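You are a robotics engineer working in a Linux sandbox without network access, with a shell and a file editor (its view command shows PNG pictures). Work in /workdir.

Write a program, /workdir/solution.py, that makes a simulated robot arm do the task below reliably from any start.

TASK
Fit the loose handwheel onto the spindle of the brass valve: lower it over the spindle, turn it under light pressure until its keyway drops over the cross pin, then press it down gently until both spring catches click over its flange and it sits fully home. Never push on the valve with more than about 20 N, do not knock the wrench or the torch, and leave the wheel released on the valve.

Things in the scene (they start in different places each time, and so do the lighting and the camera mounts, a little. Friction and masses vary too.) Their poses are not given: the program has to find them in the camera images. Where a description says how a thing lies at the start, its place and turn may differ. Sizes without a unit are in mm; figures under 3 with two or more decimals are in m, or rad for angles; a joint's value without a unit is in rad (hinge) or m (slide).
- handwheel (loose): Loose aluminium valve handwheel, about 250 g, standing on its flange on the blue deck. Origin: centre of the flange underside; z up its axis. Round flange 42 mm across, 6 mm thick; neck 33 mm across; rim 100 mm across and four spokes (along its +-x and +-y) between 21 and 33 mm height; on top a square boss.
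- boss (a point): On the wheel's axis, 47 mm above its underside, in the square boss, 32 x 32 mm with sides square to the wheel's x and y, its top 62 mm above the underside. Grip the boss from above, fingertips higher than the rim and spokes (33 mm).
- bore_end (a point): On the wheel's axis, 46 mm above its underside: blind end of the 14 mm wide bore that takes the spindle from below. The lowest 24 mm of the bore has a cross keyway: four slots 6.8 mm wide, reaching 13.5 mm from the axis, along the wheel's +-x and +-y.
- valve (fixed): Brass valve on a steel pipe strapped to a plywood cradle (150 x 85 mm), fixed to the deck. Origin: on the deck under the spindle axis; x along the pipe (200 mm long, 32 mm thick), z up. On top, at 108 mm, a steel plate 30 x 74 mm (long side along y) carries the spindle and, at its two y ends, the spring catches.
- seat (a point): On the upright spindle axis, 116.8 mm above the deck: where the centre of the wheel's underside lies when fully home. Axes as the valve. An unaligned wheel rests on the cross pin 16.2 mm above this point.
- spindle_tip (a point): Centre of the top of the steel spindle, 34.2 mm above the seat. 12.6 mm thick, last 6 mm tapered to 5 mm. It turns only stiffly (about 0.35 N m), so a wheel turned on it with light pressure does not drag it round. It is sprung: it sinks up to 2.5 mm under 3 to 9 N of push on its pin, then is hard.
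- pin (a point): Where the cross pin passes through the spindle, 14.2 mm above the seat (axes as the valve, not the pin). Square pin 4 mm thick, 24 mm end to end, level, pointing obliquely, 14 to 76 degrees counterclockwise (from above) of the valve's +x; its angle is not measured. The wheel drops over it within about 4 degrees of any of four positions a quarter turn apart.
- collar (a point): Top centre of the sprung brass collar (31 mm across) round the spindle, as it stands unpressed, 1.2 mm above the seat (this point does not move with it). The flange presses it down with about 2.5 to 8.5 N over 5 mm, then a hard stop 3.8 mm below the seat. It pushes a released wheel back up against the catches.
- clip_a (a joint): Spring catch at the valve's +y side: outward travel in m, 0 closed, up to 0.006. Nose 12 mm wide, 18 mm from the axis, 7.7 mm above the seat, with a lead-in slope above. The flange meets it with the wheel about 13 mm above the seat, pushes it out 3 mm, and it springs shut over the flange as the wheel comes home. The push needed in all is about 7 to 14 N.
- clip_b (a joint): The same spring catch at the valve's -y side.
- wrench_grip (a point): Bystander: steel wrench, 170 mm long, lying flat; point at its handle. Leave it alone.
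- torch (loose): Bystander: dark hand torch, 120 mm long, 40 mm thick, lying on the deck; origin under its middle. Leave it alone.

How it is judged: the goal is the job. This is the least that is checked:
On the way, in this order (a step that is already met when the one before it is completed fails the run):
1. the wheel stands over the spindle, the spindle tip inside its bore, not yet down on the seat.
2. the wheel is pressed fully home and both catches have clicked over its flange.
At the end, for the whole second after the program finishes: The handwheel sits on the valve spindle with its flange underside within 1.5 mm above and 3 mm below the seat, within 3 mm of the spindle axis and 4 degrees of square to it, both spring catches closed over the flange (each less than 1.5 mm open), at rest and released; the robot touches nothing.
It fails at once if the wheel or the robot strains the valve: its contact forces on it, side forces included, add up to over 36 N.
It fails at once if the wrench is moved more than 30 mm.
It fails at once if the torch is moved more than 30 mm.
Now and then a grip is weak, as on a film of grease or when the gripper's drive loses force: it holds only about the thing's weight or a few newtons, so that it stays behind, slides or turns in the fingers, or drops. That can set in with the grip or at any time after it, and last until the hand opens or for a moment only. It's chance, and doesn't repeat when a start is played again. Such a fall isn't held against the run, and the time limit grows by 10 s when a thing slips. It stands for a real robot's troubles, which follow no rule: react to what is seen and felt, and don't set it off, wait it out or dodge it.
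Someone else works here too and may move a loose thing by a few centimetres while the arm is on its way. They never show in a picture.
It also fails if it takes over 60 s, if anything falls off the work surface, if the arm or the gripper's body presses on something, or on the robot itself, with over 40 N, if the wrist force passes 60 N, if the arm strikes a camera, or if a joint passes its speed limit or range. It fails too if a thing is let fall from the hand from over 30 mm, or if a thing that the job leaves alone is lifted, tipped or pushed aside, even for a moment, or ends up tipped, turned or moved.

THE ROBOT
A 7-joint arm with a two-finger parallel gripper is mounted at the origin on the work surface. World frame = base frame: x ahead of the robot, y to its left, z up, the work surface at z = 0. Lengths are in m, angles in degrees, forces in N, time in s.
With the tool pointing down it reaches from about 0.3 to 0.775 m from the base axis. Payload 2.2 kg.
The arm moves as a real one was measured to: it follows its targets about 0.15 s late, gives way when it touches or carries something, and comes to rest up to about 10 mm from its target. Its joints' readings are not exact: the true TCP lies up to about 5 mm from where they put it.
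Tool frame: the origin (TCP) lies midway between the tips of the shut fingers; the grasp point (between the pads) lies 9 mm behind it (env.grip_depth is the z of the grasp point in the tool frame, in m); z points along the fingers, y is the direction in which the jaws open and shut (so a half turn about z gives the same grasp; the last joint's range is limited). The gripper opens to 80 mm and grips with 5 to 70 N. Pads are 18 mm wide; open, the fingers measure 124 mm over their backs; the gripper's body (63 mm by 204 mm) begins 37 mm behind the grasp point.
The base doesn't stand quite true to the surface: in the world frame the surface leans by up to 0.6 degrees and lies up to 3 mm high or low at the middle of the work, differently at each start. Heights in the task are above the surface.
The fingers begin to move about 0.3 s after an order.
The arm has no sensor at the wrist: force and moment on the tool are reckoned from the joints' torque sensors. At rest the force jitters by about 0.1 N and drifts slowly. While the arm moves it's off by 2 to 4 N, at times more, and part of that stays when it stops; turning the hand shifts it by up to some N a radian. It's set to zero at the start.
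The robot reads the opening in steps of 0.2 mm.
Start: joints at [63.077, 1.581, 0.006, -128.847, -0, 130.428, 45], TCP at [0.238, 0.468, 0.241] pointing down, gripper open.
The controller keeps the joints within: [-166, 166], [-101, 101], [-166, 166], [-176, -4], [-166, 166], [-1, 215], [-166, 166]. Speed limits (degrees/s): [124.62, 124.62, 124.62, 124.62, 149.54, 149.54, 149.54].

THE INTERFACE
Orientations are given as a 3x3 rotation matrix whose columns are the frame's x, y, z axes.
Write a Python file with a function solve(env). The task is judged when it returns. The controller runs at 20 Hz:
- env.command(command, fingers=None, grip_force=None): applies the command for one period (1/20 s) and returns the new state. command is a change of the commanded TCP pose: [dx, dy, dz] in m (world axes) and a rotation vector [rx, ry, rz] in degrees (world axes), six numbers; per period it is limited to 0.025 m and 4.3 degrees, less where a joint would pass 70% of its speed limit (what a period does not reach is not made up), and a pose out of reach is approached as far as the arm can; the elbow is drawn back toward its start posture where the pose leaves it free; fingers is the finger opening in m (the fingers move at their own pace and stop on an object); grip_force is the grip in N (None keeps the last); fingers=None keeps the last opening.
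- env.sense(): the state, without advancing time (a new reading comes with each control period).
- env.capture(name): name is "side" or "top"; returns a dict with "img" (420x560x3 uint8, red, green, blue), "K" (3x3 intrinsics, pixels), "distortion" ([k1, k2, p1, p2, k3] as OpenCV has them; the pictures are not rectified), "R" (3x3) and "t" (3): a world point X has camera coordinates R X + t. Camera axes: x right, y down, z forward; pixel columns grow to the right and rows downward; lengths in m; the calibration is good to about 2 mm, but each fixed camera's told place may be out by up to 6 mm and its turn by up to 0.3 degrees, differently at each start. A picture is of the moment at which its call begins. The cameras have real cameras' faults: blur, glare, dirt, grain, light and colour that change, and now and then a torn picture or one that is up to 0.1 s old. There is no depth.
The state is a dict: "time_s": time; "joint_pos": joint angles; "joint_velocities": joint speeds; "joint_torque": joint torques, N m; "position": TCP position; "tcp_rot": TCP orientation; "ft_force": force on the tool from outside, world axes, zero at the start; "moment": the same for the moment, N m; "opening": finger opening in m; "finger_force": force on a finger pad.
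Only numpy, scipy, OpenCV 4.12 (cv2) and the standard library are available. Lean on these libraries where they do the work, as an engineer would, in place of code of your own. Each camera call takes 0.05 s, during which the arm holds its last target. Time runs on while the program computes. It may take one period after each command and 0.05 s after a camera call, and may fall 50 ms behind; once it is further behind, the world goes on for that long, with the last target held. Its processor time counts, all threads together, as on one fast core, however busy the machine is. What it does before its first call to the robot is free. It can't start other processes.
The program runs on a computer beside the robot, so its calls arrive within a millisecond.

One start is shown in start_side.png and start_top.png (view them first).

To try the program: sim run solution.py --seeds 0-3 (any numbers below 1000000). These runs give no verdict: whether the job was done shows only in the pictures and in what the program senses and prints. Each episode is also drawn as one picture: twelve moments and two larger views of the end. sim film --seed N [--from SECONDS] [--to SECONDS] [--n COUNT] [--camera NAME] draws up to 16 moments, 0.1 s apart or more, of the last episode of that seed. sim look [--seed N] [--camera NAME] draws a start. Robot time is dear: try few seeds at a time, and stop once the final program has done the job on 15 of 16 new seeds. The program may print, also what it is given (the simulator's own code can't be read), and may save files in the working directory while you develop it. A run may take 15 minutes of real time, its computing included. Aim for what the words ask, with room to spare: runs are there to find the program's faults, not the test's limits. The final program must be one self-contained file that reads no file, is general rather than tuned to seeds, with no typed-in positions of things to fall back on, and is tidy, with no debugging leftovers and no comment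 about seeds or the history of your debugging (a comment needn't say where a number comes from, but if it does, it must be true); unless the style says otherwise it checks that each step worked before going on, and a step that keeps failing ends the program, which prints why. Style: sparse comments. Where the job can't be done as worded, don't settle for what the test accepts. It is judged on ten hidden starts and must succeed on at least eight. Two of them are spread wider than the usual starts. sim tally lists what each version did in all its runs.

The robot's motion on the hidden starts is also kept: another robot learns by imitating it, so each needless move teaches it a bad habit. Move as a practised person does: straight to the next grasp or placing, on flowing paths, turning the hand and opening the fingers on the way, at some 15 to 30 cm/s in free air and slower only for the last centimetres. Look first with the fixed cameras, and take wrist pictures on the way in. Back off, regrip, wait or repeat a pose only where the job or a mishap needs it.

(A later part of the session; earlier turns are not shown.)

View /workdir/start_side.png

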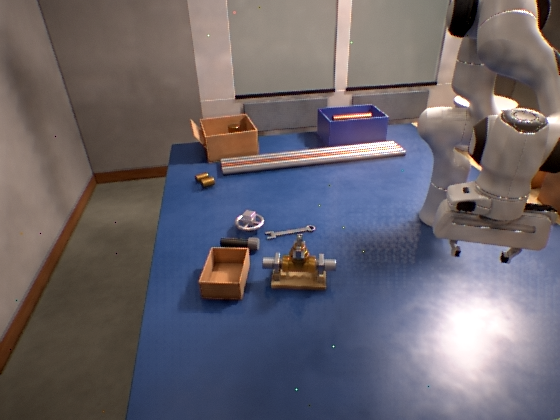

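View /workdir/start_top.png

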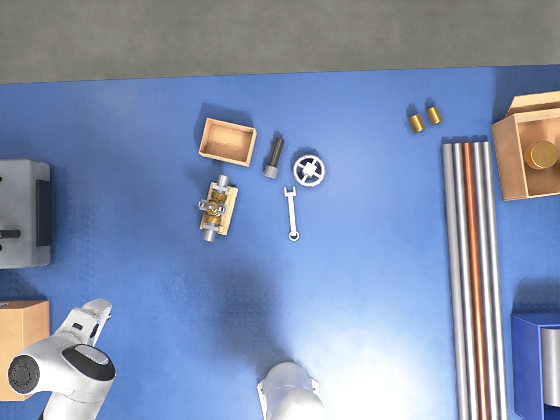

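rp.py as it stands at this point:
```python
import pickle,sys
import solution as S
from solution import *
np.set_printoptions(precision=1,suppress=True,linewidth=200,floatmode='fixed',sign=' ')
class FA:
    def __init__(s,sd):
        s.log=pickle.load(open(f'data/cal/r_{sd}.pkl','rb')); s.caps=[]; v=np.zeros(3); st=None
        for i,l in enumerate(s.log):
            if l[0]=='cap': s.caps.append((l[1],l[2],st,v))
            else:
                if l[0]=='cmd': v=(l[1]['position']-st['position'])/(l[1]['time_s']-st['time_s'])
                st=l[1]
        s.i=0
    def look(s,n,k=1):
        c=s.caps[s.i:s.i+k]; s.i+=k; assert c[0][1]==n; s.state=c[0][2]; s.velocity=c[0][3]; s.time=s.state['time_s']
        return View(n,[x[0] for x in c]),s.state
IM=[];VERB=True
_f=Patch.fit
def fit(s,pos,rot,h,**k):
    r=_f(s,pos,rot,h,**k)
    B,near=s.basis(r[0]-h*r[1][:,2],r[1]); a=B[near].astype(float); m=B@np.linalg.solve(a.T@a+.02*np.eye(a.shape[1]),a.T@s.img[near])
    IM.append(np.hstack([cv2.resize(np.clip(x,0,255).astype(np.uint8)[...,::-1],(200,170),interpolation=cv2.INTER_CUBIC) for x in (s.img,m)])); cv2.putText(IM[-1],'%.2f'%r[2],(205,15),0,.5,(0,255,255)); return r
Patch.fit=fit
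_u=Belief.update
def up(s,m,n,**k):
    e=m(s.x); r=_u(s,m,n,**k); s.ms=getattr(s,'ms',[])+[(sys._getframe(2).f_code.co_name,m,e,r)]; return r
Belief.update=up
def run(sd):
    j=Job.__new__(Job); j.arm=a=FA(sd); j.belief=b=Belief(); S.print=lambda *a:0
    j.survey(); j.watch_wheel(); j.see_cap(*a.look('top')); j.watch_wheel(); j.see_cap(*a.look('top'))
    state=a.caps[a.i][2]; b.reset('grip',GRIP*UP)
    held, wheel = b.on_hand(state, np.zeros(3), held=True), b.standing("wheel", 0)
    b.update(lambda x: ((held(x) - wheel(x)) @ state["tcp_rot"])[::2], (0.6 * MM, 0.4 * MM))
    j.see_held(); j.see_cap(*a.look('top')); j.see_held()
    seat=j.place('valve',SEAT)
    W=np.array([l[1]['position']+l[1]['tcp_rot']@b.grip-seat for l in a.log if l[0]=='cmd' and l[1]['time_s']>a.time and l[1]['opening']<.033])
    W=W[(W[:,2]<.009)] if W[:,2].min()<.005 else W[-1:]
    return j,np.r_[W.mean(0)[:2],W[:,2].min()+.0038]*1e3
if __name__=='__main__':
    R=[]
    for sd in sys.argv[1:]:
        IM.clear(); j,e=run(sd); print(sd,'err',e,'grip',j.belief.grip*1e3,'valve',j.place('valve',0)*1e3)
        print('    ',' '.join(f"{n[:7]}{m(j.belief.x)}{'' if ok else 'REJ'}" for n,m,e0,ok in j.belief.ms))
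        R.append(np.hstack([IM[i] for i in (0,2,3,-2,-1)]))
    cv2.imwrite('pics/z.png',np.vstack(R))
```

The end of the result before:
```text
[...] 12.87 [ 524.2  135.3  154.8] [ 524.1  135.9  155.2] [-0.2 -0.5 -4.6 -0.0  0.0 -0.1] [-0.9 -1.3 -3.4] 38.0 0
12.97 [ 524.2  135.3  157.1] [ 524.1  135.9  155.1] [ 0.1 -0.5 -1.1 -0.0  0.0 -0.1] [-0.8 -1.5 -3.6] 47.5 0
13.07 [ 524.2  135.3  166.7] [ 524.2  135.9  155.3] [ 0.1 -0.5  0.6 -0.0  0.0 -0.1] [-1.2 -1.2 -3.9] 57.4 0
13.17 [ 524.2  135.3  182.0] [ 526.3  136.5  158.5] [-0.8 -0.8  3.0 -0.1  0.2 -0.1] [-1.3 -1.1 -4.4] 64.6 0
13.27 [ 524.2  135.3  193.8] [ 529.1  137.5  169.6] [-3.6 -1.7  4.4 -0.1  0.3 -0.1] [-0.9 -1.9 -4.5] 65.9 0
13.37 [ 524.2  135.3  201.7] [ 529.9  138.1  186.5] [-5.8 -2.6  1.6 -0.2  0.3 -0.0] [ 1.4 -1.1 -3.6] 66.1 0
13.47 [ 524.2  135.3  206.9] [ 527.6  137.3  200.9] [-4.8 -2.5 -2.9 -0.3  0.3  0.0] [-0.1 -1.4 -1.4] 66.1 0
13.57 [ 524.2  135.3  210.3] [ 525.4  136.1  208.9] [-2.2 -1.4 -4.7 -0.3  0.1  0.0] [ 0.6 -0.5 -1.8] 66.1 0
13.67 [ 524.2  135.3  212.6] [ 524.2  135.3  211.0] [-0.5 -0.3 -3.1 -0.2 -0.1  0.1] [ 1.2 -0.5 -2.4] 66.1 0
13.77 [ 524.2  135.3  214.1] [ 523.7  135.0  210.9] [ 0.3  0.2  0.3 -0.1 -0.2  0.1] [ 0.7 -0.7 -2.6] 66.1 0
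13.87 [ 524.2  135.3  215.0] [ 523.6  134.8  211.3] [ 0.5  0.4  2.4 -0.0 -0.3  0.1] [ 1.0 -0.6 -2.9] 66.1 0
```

```bash
cd /workdir; python3 - <<'E'
s=open('rp.py').read()
a=s.index("def run(sd)")
s=s[:a]+'''def run(sd):
    j=Job.__new__(Job); j.arm=a=FA(sd); j.belief=b=Belief(); j.cap_seen=False
    j.survey(); held=None
    while a.i<len(a.caps):
        _,n,state,_=a.caps[a.i]
        if n=='top': j.see_cap(*a.look('top'))
        elif state['opening']>.04: j.watch_wheel()
        elif held is None:
            b.reset('grip',GRIP*UP); st=state
            held, wheel = b.on_hand(st, np.zeros(3), held=True), b.standing("wheel", 0)
            b.update(lambda x: ((held(x) - wheel(x)) @ st["tcp_rot"])[::2]/MM, (0.6, 0.4)); j.see_held()
        else: j.ok=j.see_held((0,7,14)); break
    seat=j.place('valve',SEAT)
    St=[l[1] for l in a.log if l[0]=='cmd' and l[1]['time_s']>a.time and l[1]['opening']<.033]
    W=np.array([s['position']+s['tcp_rot']@b.grip-seat for s in St])
    k=np.where((W[:,2]<.023)&(W[:,2]>.017))[0]; k2=np.where((W[:,2]<.007)&(W[:,2]>0))[0]
    j.truth=[St[i[len(i)//2]] for i in (k,k2) if len(i)]
    if not len(k2): return j,W[-1]*1e3
    return j,np.r_[W[k].mean(0)[:2],W[k2].mean(0)[:2],W[:,2].min()+.0038]*1e3
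if __name__=='__main__':
    R=[]
    for sd in sys.argv[1:]:
        IM.clear(); j,e=run(sd); b=j.belief; print(sd,'err',e,'grip',b.grip*1e3,'valve',j.place('valve',0)*1e3,j.ok,'joints',np.degrees(b.x[b.at['joints']])*10)
        for st in j.truth:
            h,v=b.on_hand(st,np.zeros(3),held=True),b.standing('valve',SEAT); b.update(lambda x,h=h:(h(x)-v(x))[:2]/MM,.7,gate=99)
        print('    ',' '.join(f"{n[4:7]}{m(b.x)}{'' if ok else 'REJ'}" for n,m,e0,ok in b.ms))
        R.append(np.hstack([IM[i] for i in (0,1,3,-4,-3)]))
    cv2.imwrite('pics/z.png',np.vstack(R[-8:]))
'''
open('rp.py','w').write(s)
E
cp data/r_10.pkl data/cal; OPENBLAS_NUM_THREADS=1 python3 rp.py 0 2 5 6 10 11 12 13 14 16 1 9 3 4 8 15 17; grep -E "search|lower" data/f_17.txt | awk 'NR%2'
```

View /workdir/pics/z.png

```text
0 err [ 0.2 -0.7  0.7 -0.3 -1.6] grip [-3.3 -0.1 37.9] valve [ 451.0 -143.3    0.8] True joints [-0.1  0.5  0.3 -0.2  0.5 -0.2  0.0]
7.32 lower [-0.0  0.2 36.7] [ 0.4  0.5  0.1] 84.8 -0.1 [-0.0  0.1] 0.16 31.9 59
7.42 lower [-1.1  0.5 33.7] [ 0.5 -0.1 -0.2] 84.8 -0.1 [-0.1  0.1] 0.08 31.9 59
7.52 lower [-0.8  0.6 31.7] [ 1.5 -0.6  1.4] 84.8 -0.1 [ 0.1 -0.0] 0.07 31.9 59
7.62 lower [-0.0  0.6 29.8] [ 0.3 -0.5  4.2] 84.7 -0.1 [ 0.3 -0.1] -0.05 31.9 59
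7.72 lower [  0.0   0.5  28.8] [-0.0 -0.7  6.2] 84.7 -0.0 [ 0.3 -0.1] -0.09 31.9 59
7.82 lower [  0.0   0.5  28.6] [-0.4 -0.5  7.0] 84.7 -0.0 [ 0.3 -0.1] -0.06 31.9 59
7.92 lower [  0.0   0.5  28.4] [-0.5 -0.4  7.4] 84.7 -0.0 [ 0.3 -0.1] -0.05 31.9 59
8.02 search [  0.0   0.6  28.3] [-0.6 -0.7  7.6] 84.7 -0.0 [ 0.2 -0.1] -0.08 31.9 59
8.12 search [  0.6   0.5  28.8] [-3.7 -0.6  7.3] 84.7 -0.0 [ 0.3 -0.2] -0.11 31.9 59
8.22 search [  0.7   0.6  28.9] [-3.5 -1.2  6.9] 84.7 -0.0 [ 0.2 -0.3] -0.09 31.9 59
8.32 search [  0.6   0.7  29.3] [-2.8 -1.8  5.9] 84.7 0.0 [ 0.2 -0.3] -0.13 31.9 59
8.42 search [  0.4   0.8  29.8] [-1.9 -1.7  4.9] 84.7 0.0 [ 0.2 -0.3] -0.08 31.9 59
8.52 search [  0.3   0.6  29.9] [-1.2 -1.3  4.8] 84.7 0.0 [ 0.2 -0.2] -0.09 31.9 59
8.62 search [  0.1   0.4  29.9] [-0.7 -0.4  4.9] 84.6 0.0 [ 0.2 -0.1] -0.10 31.9 59
8.72 search [-0.0  0.0 29.8] [ 0.0  0.5  4.8] 84.6 0.1 [ 0.3 -0.0] -0.03 31.9 59
8.82 search [-0.6 -1.6 29.8] [ 0.4 -0.8  2.8] 84.6 0.1 [ 0.2 -0.1] 0.04 31.9 59
8.92 search [-1.4 -3.1 29.1] [-0.1 -0.9  1.7] 84.5 0.2 [ 0.2 -0.0] 0.03 31.9 59
9.02 search [-0.4 -2.9 28.2] [-0.1 -1.7  2.0] 84.6 0.1 [ 0.2  0.0] -0.00 31.9 59
9.12 search [ 0.3 -2.5 27.2] [-2.8 -3.2  5.0] 84.8 -0.1 [-0.0 -0.1] -0.03 31.9 59
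9.22 search [ 0.5 -2.0 26.7] [-4.3 -3.5  5.7] 84.8 -0.1 [-0.2 -0.3] 0.13 31.9 59
9.32 search [ 0.6 -1.6 26.7] [-4.9 -5.0  6.3] 84.8 -0.1 [-0.3 -0.5] 0.08 31.9 59
9.42 search [ 0.6 -1.4 26.6] [-4.7 -5.6  6.2] 84.7 -0.1 [-0.3 -0.6] 0.09 31.9 59
9.52 search [ 0.0 -1.1 26.9] [-1.9 -5.6  5.2] 84.7 -0.0 [-0.4 -0.6] 0.13 31.9 61
9.62 search [-0.5 -0.6 27.9] [ 0.6 -4.0  4.7] 84.7 -0.0 [-0.3 -0.5] 0.10 31.9 61
9.72 search [-0.8 -0.4 28.7] [ 1.8 -3.8  3.0] 84.7 0.0 [-0.0 -0.3] -0.10 31.9 61
9.82 search [-1.1 -1.2 28.6] [ 2.5 -2.2  2.8] 84.6 0.1 [ 0.1 -0.1] 0.01 31.9 61
9.92 search [-1.5 -2.1 28.4] [ 2.0 -2.4  3.3] 84.6 0.1 [ 0.1  0.0] -0.10 31.9 61
10.02 search [-1.6 -2.8 27.7] [ 0.3 -2.9  4.0] 84.5 0.2 [ 0.1  0.1] -0.05 31.9 61
10.12 search [ 0.0 -2.8 26.5] [-3.6 -3.3  5.3] 84.6 0.1 [ 0.1  0.1] -0.01 31.9 61
10.22 search [ 0.6 -2.1 25.4] [-6.6 -5.4  7.2] 84.6 0.0 [-0.1  0.2] -0.02 31.9 61
10.32 search [ 0.8 -1.3 26.0] [-7.8 -7.1  7.0] 84.8 -0.1 [-0.3  0.1] 0.03 31.9 61
10.42 lower [ 1.1 -0.5 26.0] [-8.8 -8.7  7.5] 84.8 -0.1 [-0.4 -0.1] -0.02 31.9 61
10.52 search [ 0.6 -1.5 26.5] [-4.8 -5.1  6.8] 84.8 -0.1 [-0.4 -0.3] -0.16 31.9 61
10.62 search [ 0.8 -1.7 26.8] [-6.2 -6.0  5.7] 84.7 -0.1 [-0.4 -0.3] -0.20 31.9 61
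10.72 search [ 0.9 -1.6 26.8] [-6.6 -6.5  5.4] 84.7 -0.1 [-0.4 -0.3] -0.21 31.9 61
10.82 search [ 0.9 -1.4 27.0] [-6.5 -7.0  5.1] 84.8 -0.1 [-0.4 -0.3] -0.19 31.9 61
10.92 search [ 0.6 -0.9 27.4] [-4.7 -7.6  4.8] 84.8 -0.1 [-0.4 -0.3] -0.26 31.9 61
11.02 search [ 0.3 -0.2 28.1] [-2.8 -5.0  5.4] 84.8 -0.1 [-0.3 -0.2] -0.19 31.9 61
11.12 search [  0.3   0.9  29.0] [-1.0 -1.4  5.9] 84.8 -0.1 [-0.2  0.0] -0.12 31.9 59
11.22 search [  0.4   2.2  29.6] [-1.4 -0.8  5.5] 84.8 -0.1 [-0.0  0.3] -0.14 31.9 59
11.32 search [  0.3   1.8  29.6] [-0.4  0.1  5.5] 84.7 -0.0 [-0.0  0.3] -0.15 31.9 59
11.42 search [  0.3   1.6  29.8] [-0.8  0.0  5.0] 84.7 -0.0 [ 0.0  0.3] -0.18 31.9 59
11.52 search [  0.6   1.5  30.1] [-2.2  0.0  4.5] 84.7 -0.0 [ 0.0  0.3] -0.18 31.9 59
11.62 search [  0.8   1.5  30.2] [-3.3 -0.2  4.3] 84.7 -0.0 [ 0.1  0.3] -0.18 31.9 59
11.72 search [  0.9   1.9  29.9] [-4.1 -1.5  5.0] 84.7 -0.1 [ 0.0  0.4] -0.20 31.9 59
11.82 search [  1.0   2.2  29.9] [-4.3 -2.4  5.2] 84.8 -0.1 [ 0.1  0.4] -0.25 31.9 59
11.92 search [  1.1   2.7  29.7] [-4.1 -2.1  5.8] 84.7 -0.0 [ 0.0  0.4] -0.22 31.9 59
12.02 search [  0.7   2.8  29.5] [-2.2 -2.4  6.4] 84.7 -0.0 [ 0.0  0.4] -0.24 31.9 59
12.12 search [  0.4   2.5  29.9] [-0.3 -0.7  5.6] 84.7 0.0 [ 0.1  0.4] -0.16 31.9 59
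12.22 search [-0.1  0.9 30.4] [ 0.8 -0.2  5.0] 84.5 0.1 [ 0.3  0.3] -0.21 31.9 59
12.32 search [-1.5 -3.2 30.3] [-0.5 -0.5  2.8] 84.4 0.3 [ 0.4  0.3] -0.10 31.9 59
12.42 search [-3.7 -7.8 29.3] [ 0.6  1.0  3.6] 84.3 0.4 [ 0.3  0.3] -0.08 31.9 59
12.52 search [-2.1 -7.9 29.3] [-1.5  0.2  1.8] 84.4 0.3 [ 0.4  0.3] 0.01 31.9 59
12.62 search [ 1.0 -6.7 27.8] [-2.4 -0.2  2.9] 84.6 0.1 [ 0.5  0.3] -0.08 31.9 59
12.72 search [ 2.7 -5.4 26.1] [-7.6 -3.4  6.4] 84.8 -0.1 [ 0.2  0.2] -0.13 31.9 59
12.82 search [ 2.9 -4.7 26.3] [-8.3 -6.1  6.5] 84.9 -0.2 [-0.1 -0.1] -0.17 31.9 59
12.92 lower [ 3.2 -3.9 26.4] [-8.7 -8.1  6.1] 84.9 -0.2 [-0.2 -0.4] -0.16 31.9 59
13.02 search [ 2.8 -5.1 26.9] [-5.1 -3.7  5.5] 84.9 -0.2 [-0.3 -0.7] -0.25 31.9 59
13.12 search [ 3.0 -5.6 27.2] [-6.0 -3.2  4.4] 84.8 -0.2 [-0.2 -0.7] -0.23 31.9 59
13.22 search [ 3.0 -5.4 27.2] [-6.5 -3.9  4.5] 84.9 -0.2 [-0.2 -0.7] -0.25 31.9 59
13.32 search [ 3.0 -5.3 27.2] [-6.3 -4.5  4.8] 84.9 -0.2 [-0.3 -0.7] -0.28 31.9 59
13.42 search [ 2.8 -5.1 26.9] [-5.4 -5.2  5.2] 84.8 -0.1 [-0.3 -0.6] -0.30 31.9 59
13.52 search [ 2.5 -5.2 26.9] [-4.0 -4.1  5.4] 84.7 -0.0 [-0.2 -0.5] -0.27 31.9 59
13.62 search [ 2.1 -5.4 27.1] [-3.5 -3.6  4.0] 84.6 0.1 [-0.2 -0.3] -0.32 31.9 59
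13.72 search [ 1.4 -5.5 26.7] [-3.0 -2.3  3.5] 84.5 0.2 [-0.1 -0.0] -0.24 31.9 59
13.82 search [ 1.2 -5.6 26.6] [-2.6 -1.9  2.8] 84.5 0.2 [-0.1  0.2] -0.26 31.9 59
13.92 search [ 1.2 -5.6 26.5] [-3.1 -2.2  3.0] 84.5 0.2 [-0.0  0.3] -0.32 31.9 59
14.02 search [ 1.5 -5.3 26.1] [-4.8 -2.7  3.9] 84.5 0.1 [-0.0  0.3] -0.28 31.9 59
14.12 search [ 1.9 -5.1 25.4] [-6.8 -3.3  4.9] 84.6 0.1 [-0.1  0.3] -0.22 31.9 59
14.22 search [ 2.2 -4.6 25.1] [-8.3 -5.1  5.9] 84.6 0.1 [-0.1  0.4] -0.24 31.9 59
14.32 search [ 2.4 -4.0 25.1] [-9.5 -7.0  6.0] 84.7 0.0 [-0.1  0.4] -0.25 31.9 59
Traceback (most recent call last):
  File "/workdir/rp.py", line 52, in <module>
    h,v=b.on_hand(st,np.zeros(3),held=True),b.standing('valve',SEAT); b.update(lambda x,h=h:(h(x)-v(x))[:2]/MM,.7,gate=99)
                                                                      ~~~~~~~~^^^^^^^^^^^^^^^^^^^^^^^^^^^^^^^^^^^^^^^^^^^^
  File "/workdir/rp.py", line 26, in up
    e=m(s.x); r=_u(s,m,n,**k); s.ms=getattr(s,'ms',[])+[(sys._getframe(2).f_code.co_name,m,e,r)]; return r
                                                         ~~~~~~~~~~~~~^^^
ValueError: call stack is not deep enough
```

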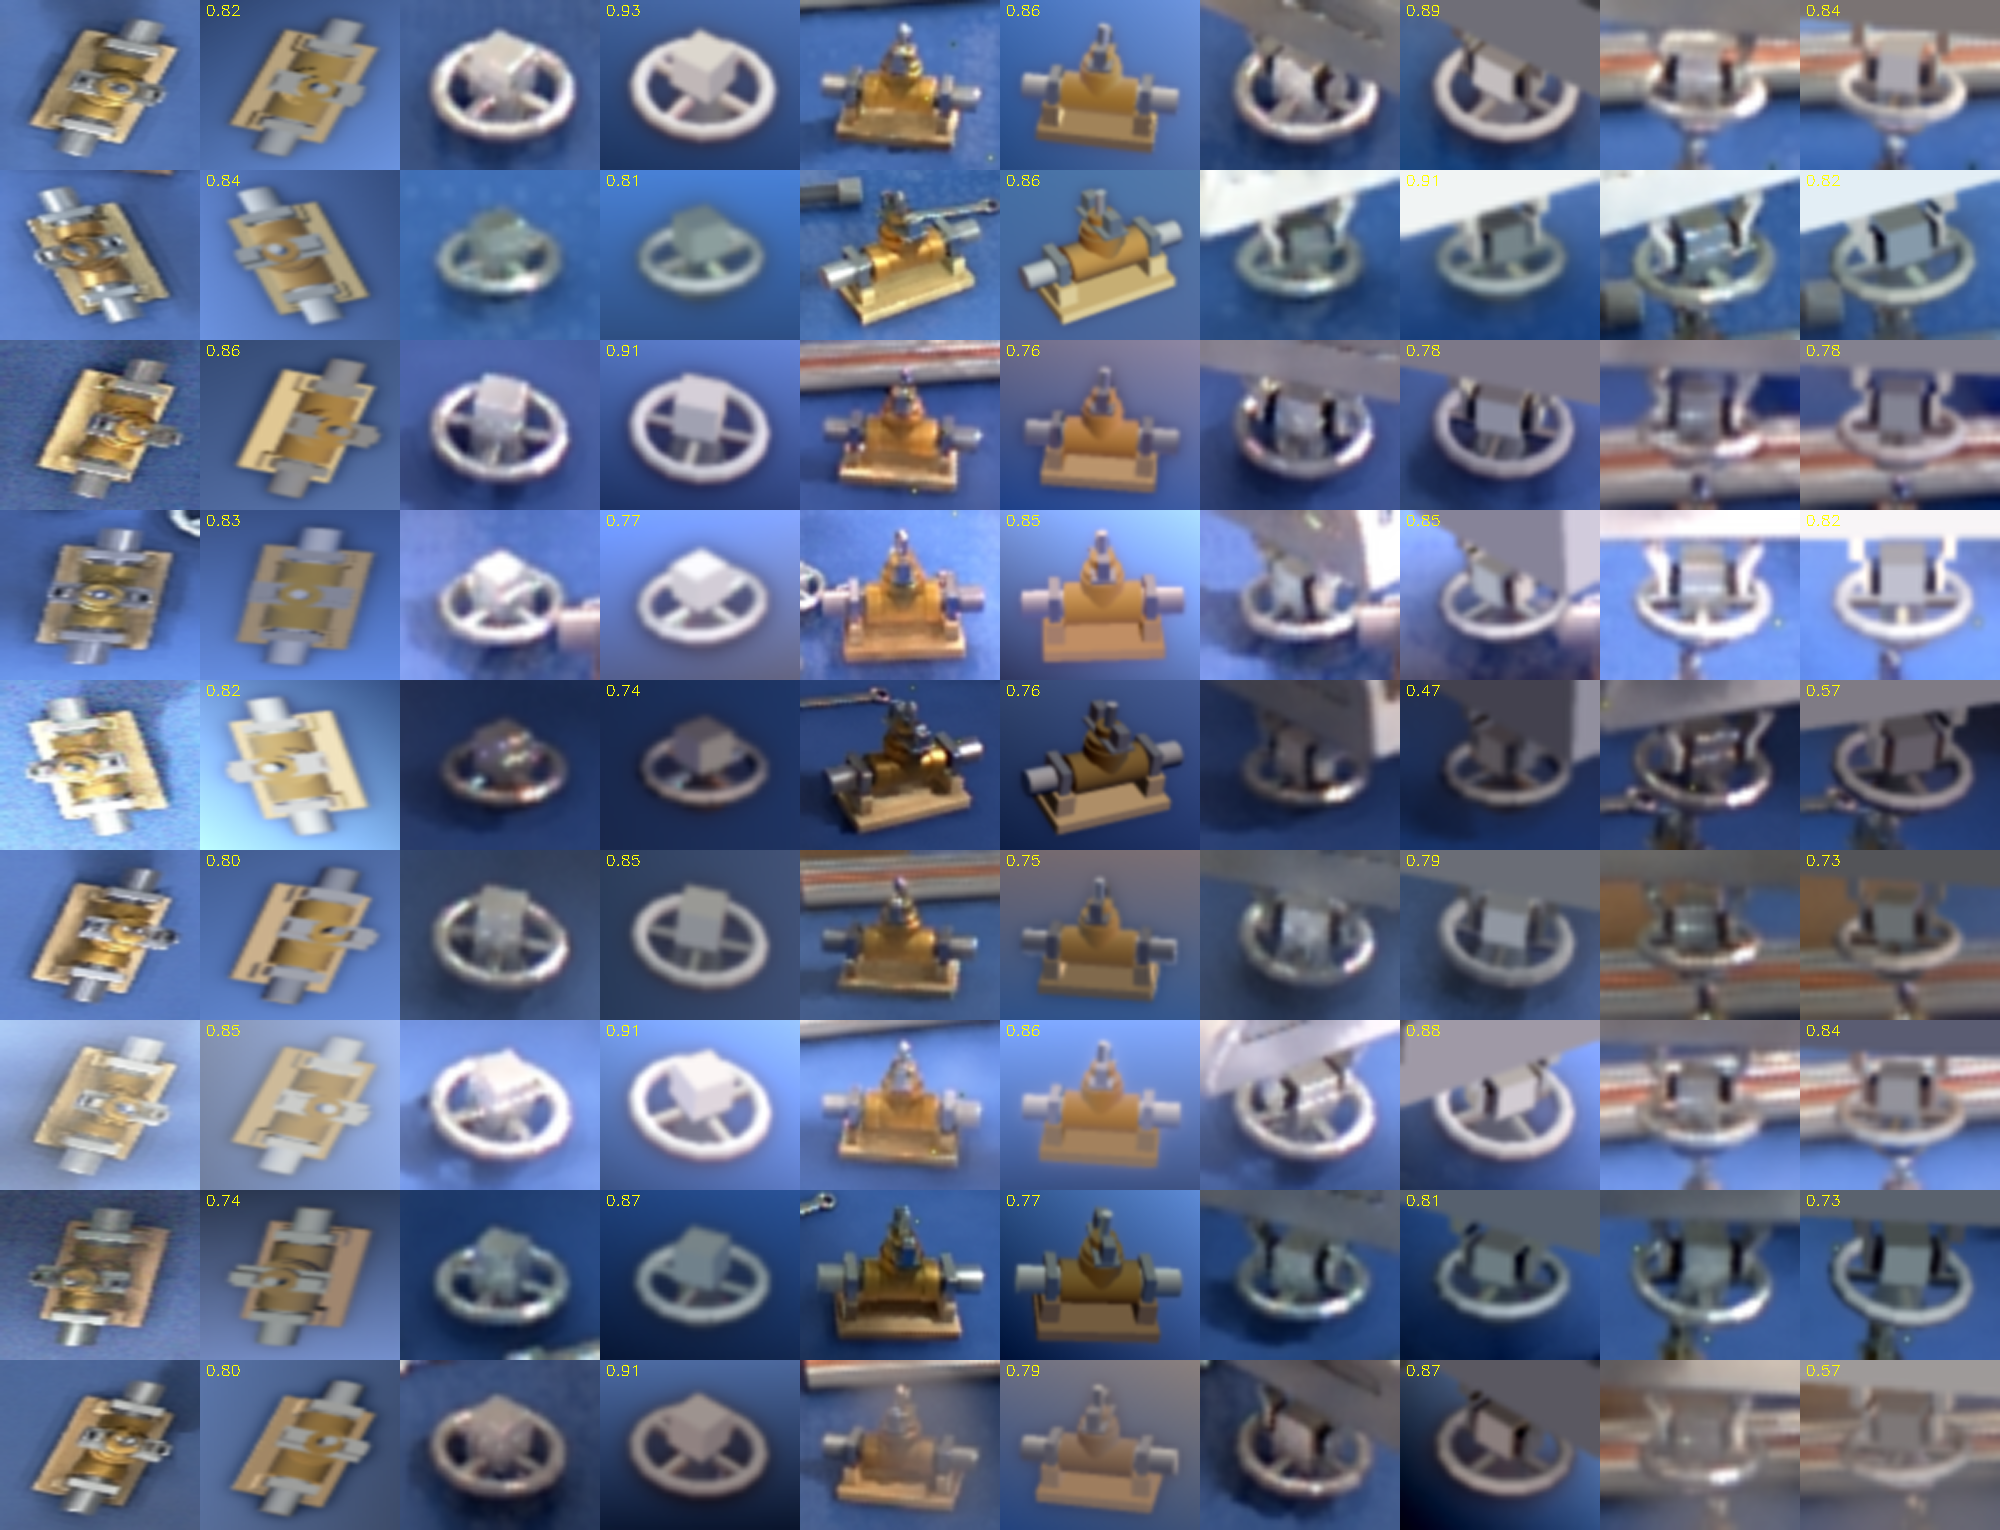

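```bash
cd /workdir; sed -i "s/sys._getframe(2).f_code.co_name/(sys._getframe(1).f_back or sys._getframe(1)).f_code.co_name/" rp.py; OPENBLAS_NUM_THREADS=1 python3 rp.py 0 2 5 6 10 11 12 13 14 16 1 9 3 4 8 15 17
```

View /workdir/pics/z.png

```text
0 err [ 0.2 -0.7  0.7 -0.3 -1.6] grip [-3.3 -0.1 37.9] valve [ 451.0 -143.3    0.8] True joints [-0.1  0.5  0.3 -0.2  0.5 -0.2  0.0]
     ey[ 0.0 -0.1] cap[ 0.2  0.4] whe[ 0.1  0.0] whe[ 0.1  0.0] ey[ 0.1 -0.2] cap[-0.2  0.2] cap[-0.3  0.1] ule[-0.3 -0.0] hel[-0.2  0.0] cap[-0.1  0.1] hel[ 0.4 -0.1] ule[-0.2 -0.3] ule[ 0.3  0.2]
2 err [-1.0 -1.1  0.5 -1.1 -2.6] grip [-3.7 -0.0 37.3] valve [ 410.3 -264.8   -1.4] True joints [-0.4  0.2 -0.1  0.2  0.2 -0.2  0.0]
     ey[ 0.0  0.0] cap[ 0.4  0.1] whe[ 3.4 -5.4] whe[-6.8 -1.8] ey[ 0.0 -0.3] cap[-0.2  0.3] h_w[ 0.0 -0.1] cap[-0.2  0.1] ule[-0.1 -0.0] hel[-0.1  0.1] cap[-0.3 -0.1] hel[ 0.0  0.1] ule[-0.7 -0.2] ule[ 0.6 -0.1]
5 err [ 0.1 -0.2  1.2 -1.2 -0.2] grip [-2.0 -0.1 37.4] valve [ 518.3   42.5    0.6] True joints [-0.4  0.6 -0.3 -0.7  0.3 -0.3  0.0]
     ey[ 0.1 -0.0] cap[-0.1  0.6] whe[ 0.0 -0.1] whe[ 0.2 -0.0] ey[-0.1  0.1] cap[ 0.1 -0.1] cap[-0.1 -0.0] ule[-0.0  0.0] hel[-0.0 -0.1] cap[-0.0  0.1] hel[-0.1  0.2] ule[-0.4  0.4] ule[ 0.6 -0.6]
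6 err [-0.3 -0.3  0.8 -0.8 -0.5] grip [ 0.4 -0.1 40.2] valve [511.6 -97.2   0.8] True joints [ 0.2  0.4  0.4 -0.3  0.0 -0.2 -0.0]
     ey[ 0.1 -0.0] cap[ 0.1  0.0] whe[ 0.0  0.0] whe[-0.0  0.1] ey[ 0.0  0.0] cap[-0.2 -0.0] ule[ 0.0  0.0] hel[-0.0 -0.2] cap[ 0.1 -0.0] hel[-0.2  0.1] ule[-0.2 -0.0] ule[ 0.3 -0.2]
10 err [-0.6 -0.7 -0.0 -1.1 -0.3] grip [-1.5 -0.0 34.6] valve [ 610.4 -282.4   -0.4] True joints [ 0.4  0.5  0.5 -0.6  0.1 -0.1 -0.0]
     ey[ 0.0 -0.0] cap[ 0.1  0.5] whe[ 0.0  0.0] whe[-0.0 -0.1] ey[ 0.1 -0.5] cap[-0.9  0.4] cap[-0.2 -0.2] ule[-0.1 -0.1] hel[-0.5  0.2] cap[ 0.1 -0.1] hel[ 0.1  0.1] ule[-0.4  0.1] ule[ 0.3 -0.3]
11 err [-1.3 -1.6 -1.9 -2.0  0.5] grip [-1.5 -0.0 37.0] valve [ 404.6 -182.5    0.7] True joints [ 0.1  0.3  0.1 -0.5  0.0 -0.1  0.0]
     ey[ 0.1  0.0] whe[-0.1 -0.0] whe[ 0.1 -0.2] ey[ 0.0  0.1] cap[-0.2  0.6] cap[ 0.1 -0.1] ule[ 0.1 -0.1] hel[-0.0  0.1] cap[-0.0 -0.2] hel[-0.0 -0.3] ule[-0.0  0.2] ule[-0.3 -0.6]
12 err [-0.2 -0.3  0.3 -0.8 -1.5] grip [-0.1 -0.1 40.0] valve [ 571.7  185.4    1.4] True joints [ 0.2  0.6  0.2 -0.8  0.2 -0.4  0.0]
     ey[ 0.0  0.0] cap[-0.3  0.3] whe[ 0.0 -0.1] whe[ 0.2 -0.0] ey[-0.0 -0.3] cap[ 0.1 -0.1] ule[ 0.0 -0.1] hel[ 0.0  0.1] cap[-0.1  0.1] hel[-0.2  0.3] ule[-0.2  0.2] ule[ 0.1 -0.4]
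13 err [-0.1  0.7  0.3  1.2  0.6] grip [-1.8  0.0 38.0] valve [ 405.3  236.6    1.5] True joints [ 0.0  0.1 -0.0 -0.0  0.0  0.0 -0.0]
     ey[ 0.0 -0.0] cap[ 0.1  0.1] whe[ 9.4  5.9] whe[ 4.1 -5.4] ey[ 0.1  0.3] cap[ 0.1  0.1] h_w[ 0.0 -0.1] cap[ 0.1 -0.0] ule[-0.1 -0.0] hel[ 0.0  0.0] cap[-0.1  0.2] hel[-0.2  0.3] ule[-0.2 -0.2] ule[ 0.2  0.3]
14 err [-0.3  0.2  1.7  0.3  0.1] grip [-1.2 -0.0 40.0] valve [634.0 240.8  -1.0] True joints [ 0.7 -0.0  0.6 -0.1 -0.0 -0.1  0.0]
     ey[ 0.0 -0.1] cap[-0.1  0.2] whe[ 0.0  0.0] whe[-0.0 -0.0] ey[ 0.0 -0.3] cap[-0.2 -0.0] ule[-0.2 -0.1] hel[ 0.1  0.1] cap[ 0.2  0.2] hel[-0.2  0.2] ule[-0.5 -0.2] ule[ 0.6  0.0]
16 err [-0.1 -1.4  0.2 -2.2 -1.6] grip [  1.8   0.0  40.9] valve [ 550.3   20.2    0.6] True joints [-0.2 -0.1 -0.0 -0.3  0.2  0.0 -0.0]
     ey[ 0.1  0.0] cap[-0.4  0.2] whe[ 1.0 -6.2] whe[-5.6  0.3] ey[-0.1 -0.3] h_w[ 0.0  0.2] cap[-0.2 -0.1] ule[ 0.1  0.0] hel[ 0.2 -0.1] cap[ 0.1 -0.1] hel[-0.2  0.2] ule[-0.2  0.2] ule[ 0.4 -0.6]
1 err [ 1.3 -0.5  2.5 -3.2 -0.9] grip [-2.0  0.0 37.3] valve [ 609.2  170.7    0.6] True joints [ 0.1  0.3  0.1 -0.5  0.1  0.3 -0.0]
     ey[ 0.2 -0.1] cap[-0.2  0.4] whe[-0.0  0.1] whe[-0.1  0.2] ey[-0.0 -0.3] cap[-0.3  0.1] cap[-0.0 -0.2] ule[ 0.1  0.0] hel[ 0.2  0.0] cap[-0.3  0.3] hel[ 0.2 -0.2] ule[ 0.3  0.6] ule[ 0.3 -1.5]
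9 err [ 0.1  2.5  3.3  2.6 -1.0] grip [-3.9 -0.0 38.3] valve [441.9 189.9  -1.2] True joints [-0.1  0.5 -0.1 -0.1  0.1 -0.3  0.0]
     ey[-0.1 -0.0] cap[ 0.4  0.7] whe[ 4.6  6.4] whe[ 5.2 -2.0] ey[-0.1 -0.1] cap[ 0.1 -0.1] h_w[ 0.1 -0.2] cap[-0.0 -0.0] ule[-0.2  0.0] hel[ 0.1 -0.1] cap[-0.0  0.6] hel[-0.4  0.2] ule[-0.3 -0.2] ule[ 0.6  0.3]
3 err [-0.1  0.2  3.3 -1.1  1.5] grip [ 1.5 -0.0 40.5] valve [ 521.2  136.4    0.1] True joints [-0.2  0.6 -0.4 -0.5  0.3 -0.0  0.0]
     ey[ 0.1 -0.1] cap[-0.3  0.3] whe[-7.4  3.7] whe[ 4.6  3.1] ey[ 0.0 -0.3] h_w[ 0.0 -0.0] cap[-0.2 -0.1] ule[-0.0  0.0] hel[ 0.1  0.2] cap[ 0.1  0.1] hel[-0.1 -0.7] ule[-0.4 -0.4] ule[ 0.7 -0.3]
4 err [ 0.3 -0.7  2.7 -1.3  0.7] grip [-3.3 -0.0 40.8] valve [ 500.3 -167.2    1.2] True joints [-0.3  0.3 -0.3 -1.0  0.1 -0.1  0.0]
     ey[ 0.1 -0.1] cap[-0.3  0.4] whe[ 0.0  0.1] whe[-0.2 -0.1] ey[ 0.0  0.1] cap[-0.2  0.1] ule[-0.3 -0.0] hel[ 0.0  0.1] cap[ 0.1 -0.1] hel[ 0.1 -0.0] ule[-0.6 -0.1] ule[ 0.8 -0.2]
8 err [-0.4 -2.9 -1.2 -2.8  0.1] grip [ 1.5 -0.0 40.9] valve [ 536.7 -198.2    1.4] True joints [-0.4  0.2 -0.1 -0.3  0.3 -0.1 -0.0]
     ey[ 0.1  0.0] cap[ 0.5  0.1] whe[-4.4 -3.1] whe[-2.0  3.7] ey[ 0.1  0.1] h_w[-0.1  0.1] cap[-0.3 -0.1] ule[ 0.1  0.0] hel[-0.1 -0.1] cap[-0.4 -0.1] hel[ 0.1  0.0] ule[-0.1 -0.1] ule[-0.1 -0.3]
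15 err [-3.4 -7.0 -3.4 -7.3 -1.2] grip [ 0.2 -0.1 40.4] valve [ 615.5 -203.6   -0.4] True joints [ 0.5  0.3  0.5 -0.5  0.0 -0.2 -0.0]
     ey[ 0.2  0.1] cap[ 1.0  0.5] whe[-0.2 -0.1] whe[-0.0 -0.3] ey[ 0.4 -0.6] cap[-0.2 -0.0] ule[ 0.5 -0.2] hel[-0.2  0.3] cap[-0.6 -0.2] hel[-0.3  0.1] ule[-1.1 -0.3] ule[-0.4 -0.8]
17 err [ 2.4 -3.9 25.1] grip [-0.4 -0.0 40.3] valve [ 643.4 -241.5    2.3] True joints [ 0.7  0.6  0.6 -0.9  0.2  0.0  0.0]
     ey[-0.0 -0.0] cap[ 0.3  0.4] whe[ 0.0  0.0] whe[-0.0  0.2] ey[ 0.0 -0.0] cap[-0.1 -0.1] ule[ 0.1  0.1] hel[-0.2 -0.1] cap[ 0.2 -0.0] hel[ 0.2  0.0]
```

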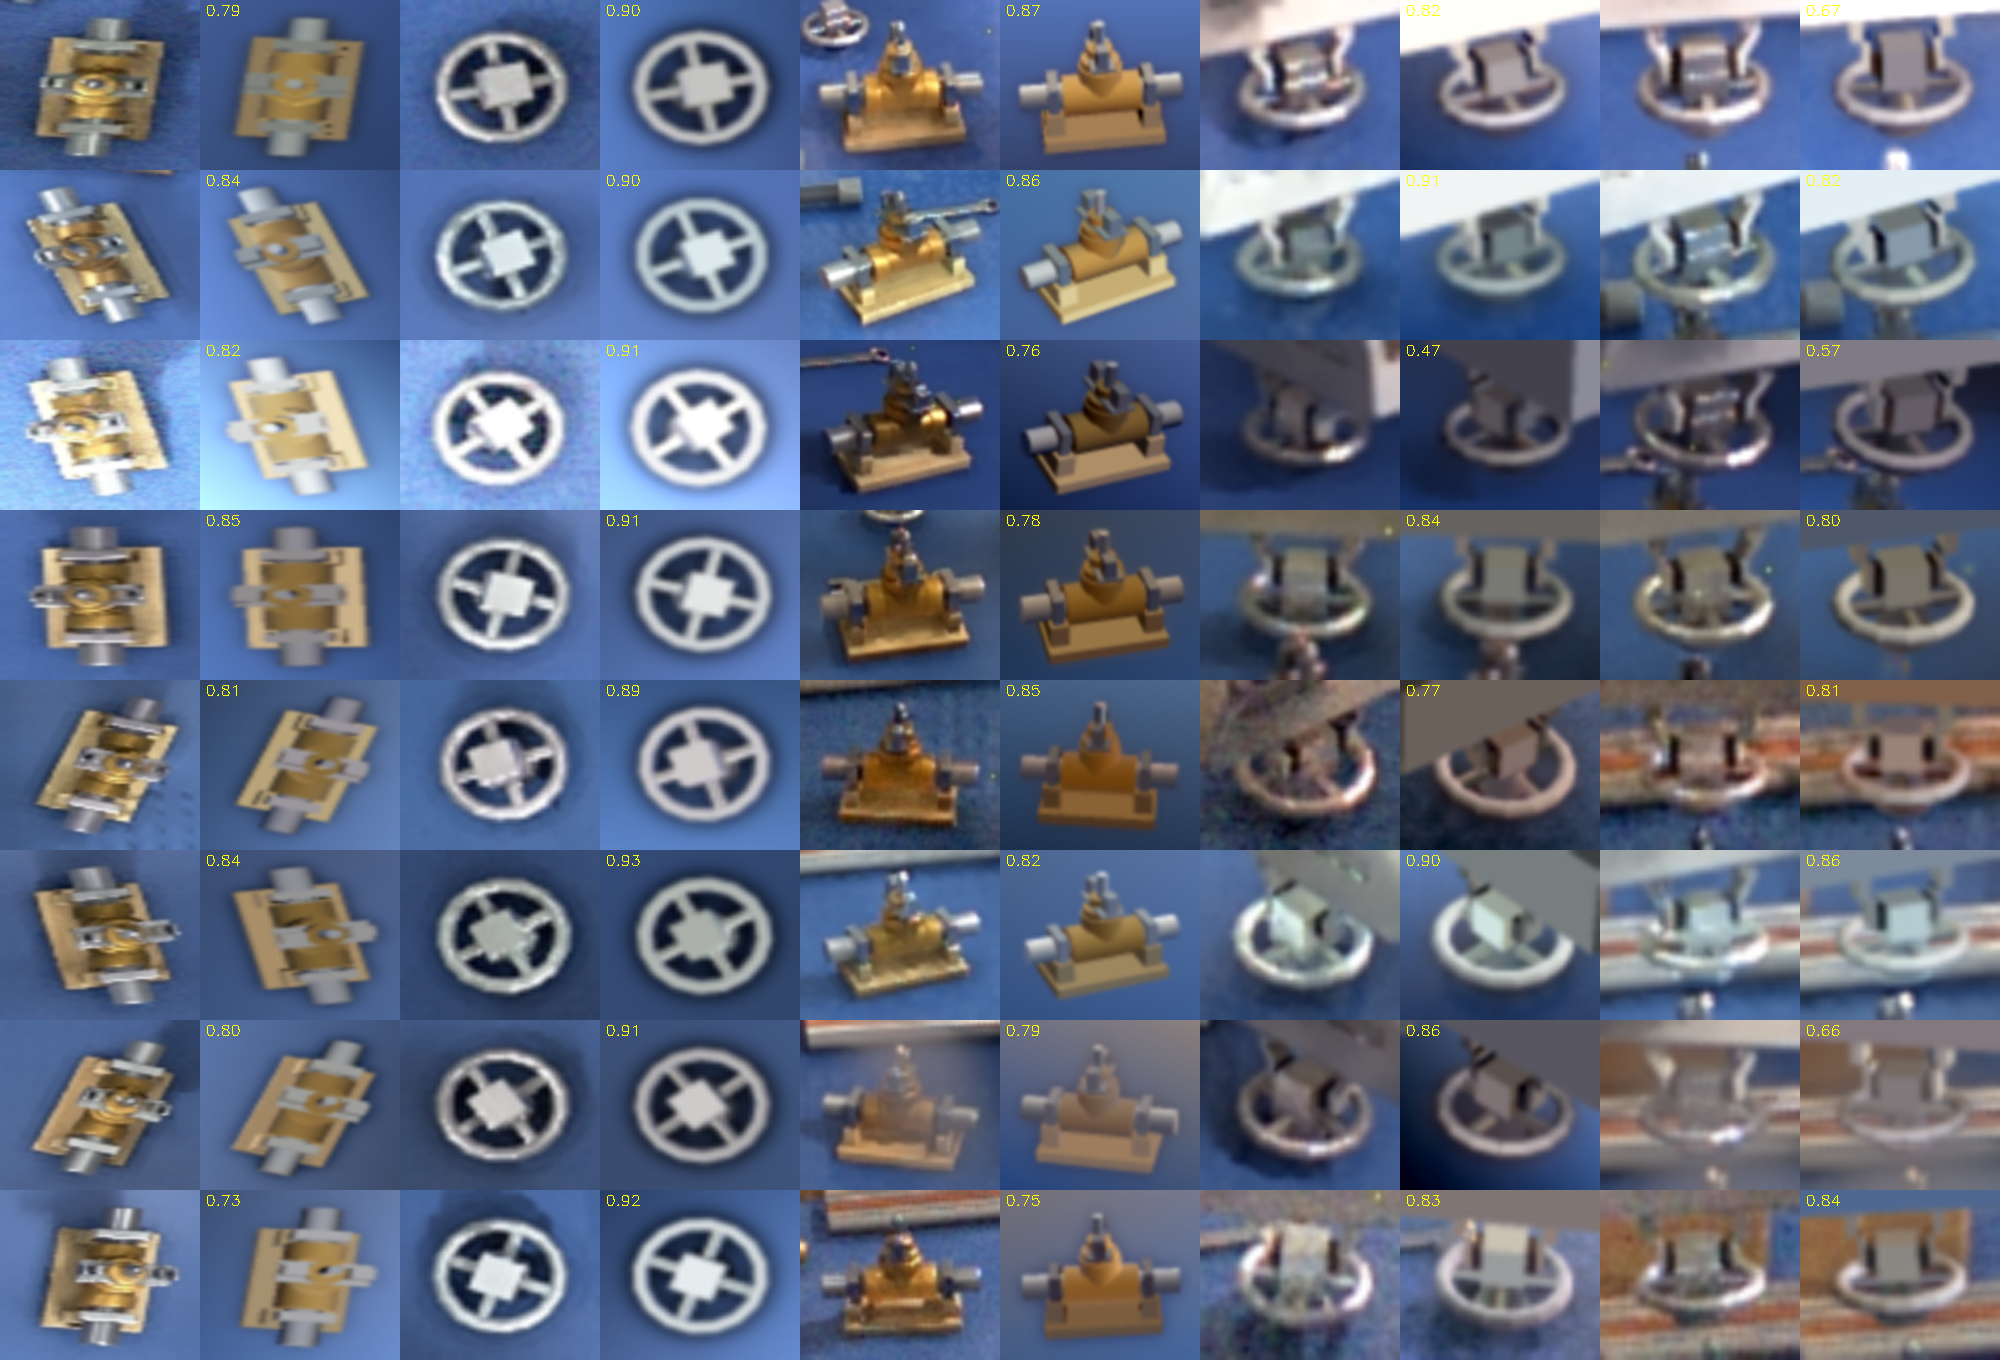

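```bash
cd /workdir; cat > ov.py <<'E'
from rp import *
T=[]
for sd in (15,17,10,8):
    j,e=run(sd); b=j.belief; tops=[c for c in j.arm.caps[:j.arm.i] if c[1]=='top']; col=[]
    for c in (tops[0],tops[-2],tops[-1]):
        v=View('top',[c[0]]); st=c[2]; a=np.radians(np.arange(0,360,10)); ring=np.c_[np.cos(a),np.sin(a),0*a]
        vp=b.apparent(v,b.standing('valve',0)); w=b.apparent(v,b.on_hand(st,-RIM*UP,True))
        if c is tops[0]: w=vp+.118*UP; P=w+ring*.0155
        else: P=np.r_[w+ring@st['tcp_rot'].T*.05,w+ring@st['tcp_rot'].T*.038]
        wr=rot_z(45-st['joint_pos'][6]); P=np.r_[P,b.apparent(v,b.on_hand(st,wr@CAP))+ring[:,:2]@(st['tcp_rot']@wr@CAP_AXES).T*.0337]
        px=np.r_[v.project(P),v.outlines(VALVE[:1],vp,rot_z(j.valve_yaw))[0]]
        u=v.project(w).round(); im=cv2.resize(cv2.getRectSubPix(v.img,(81,71),tuple(u)).astype(np.uint8)[...,::-1],None,fx=6,fy=6,interpolation=cv2.INTER_CUBIC)
        for p in px: cv2.circle(im,tuple(((p-u+(40.5,35.5))*6).astype(int)),1,(0,0,255),-1)
        col.append(im)
    T.append(np.vstack(col))
cv2.imwrite('pics/z.png',np.hstack(T))
E
python3 ov.py
```

View /workdir/pics/z.png

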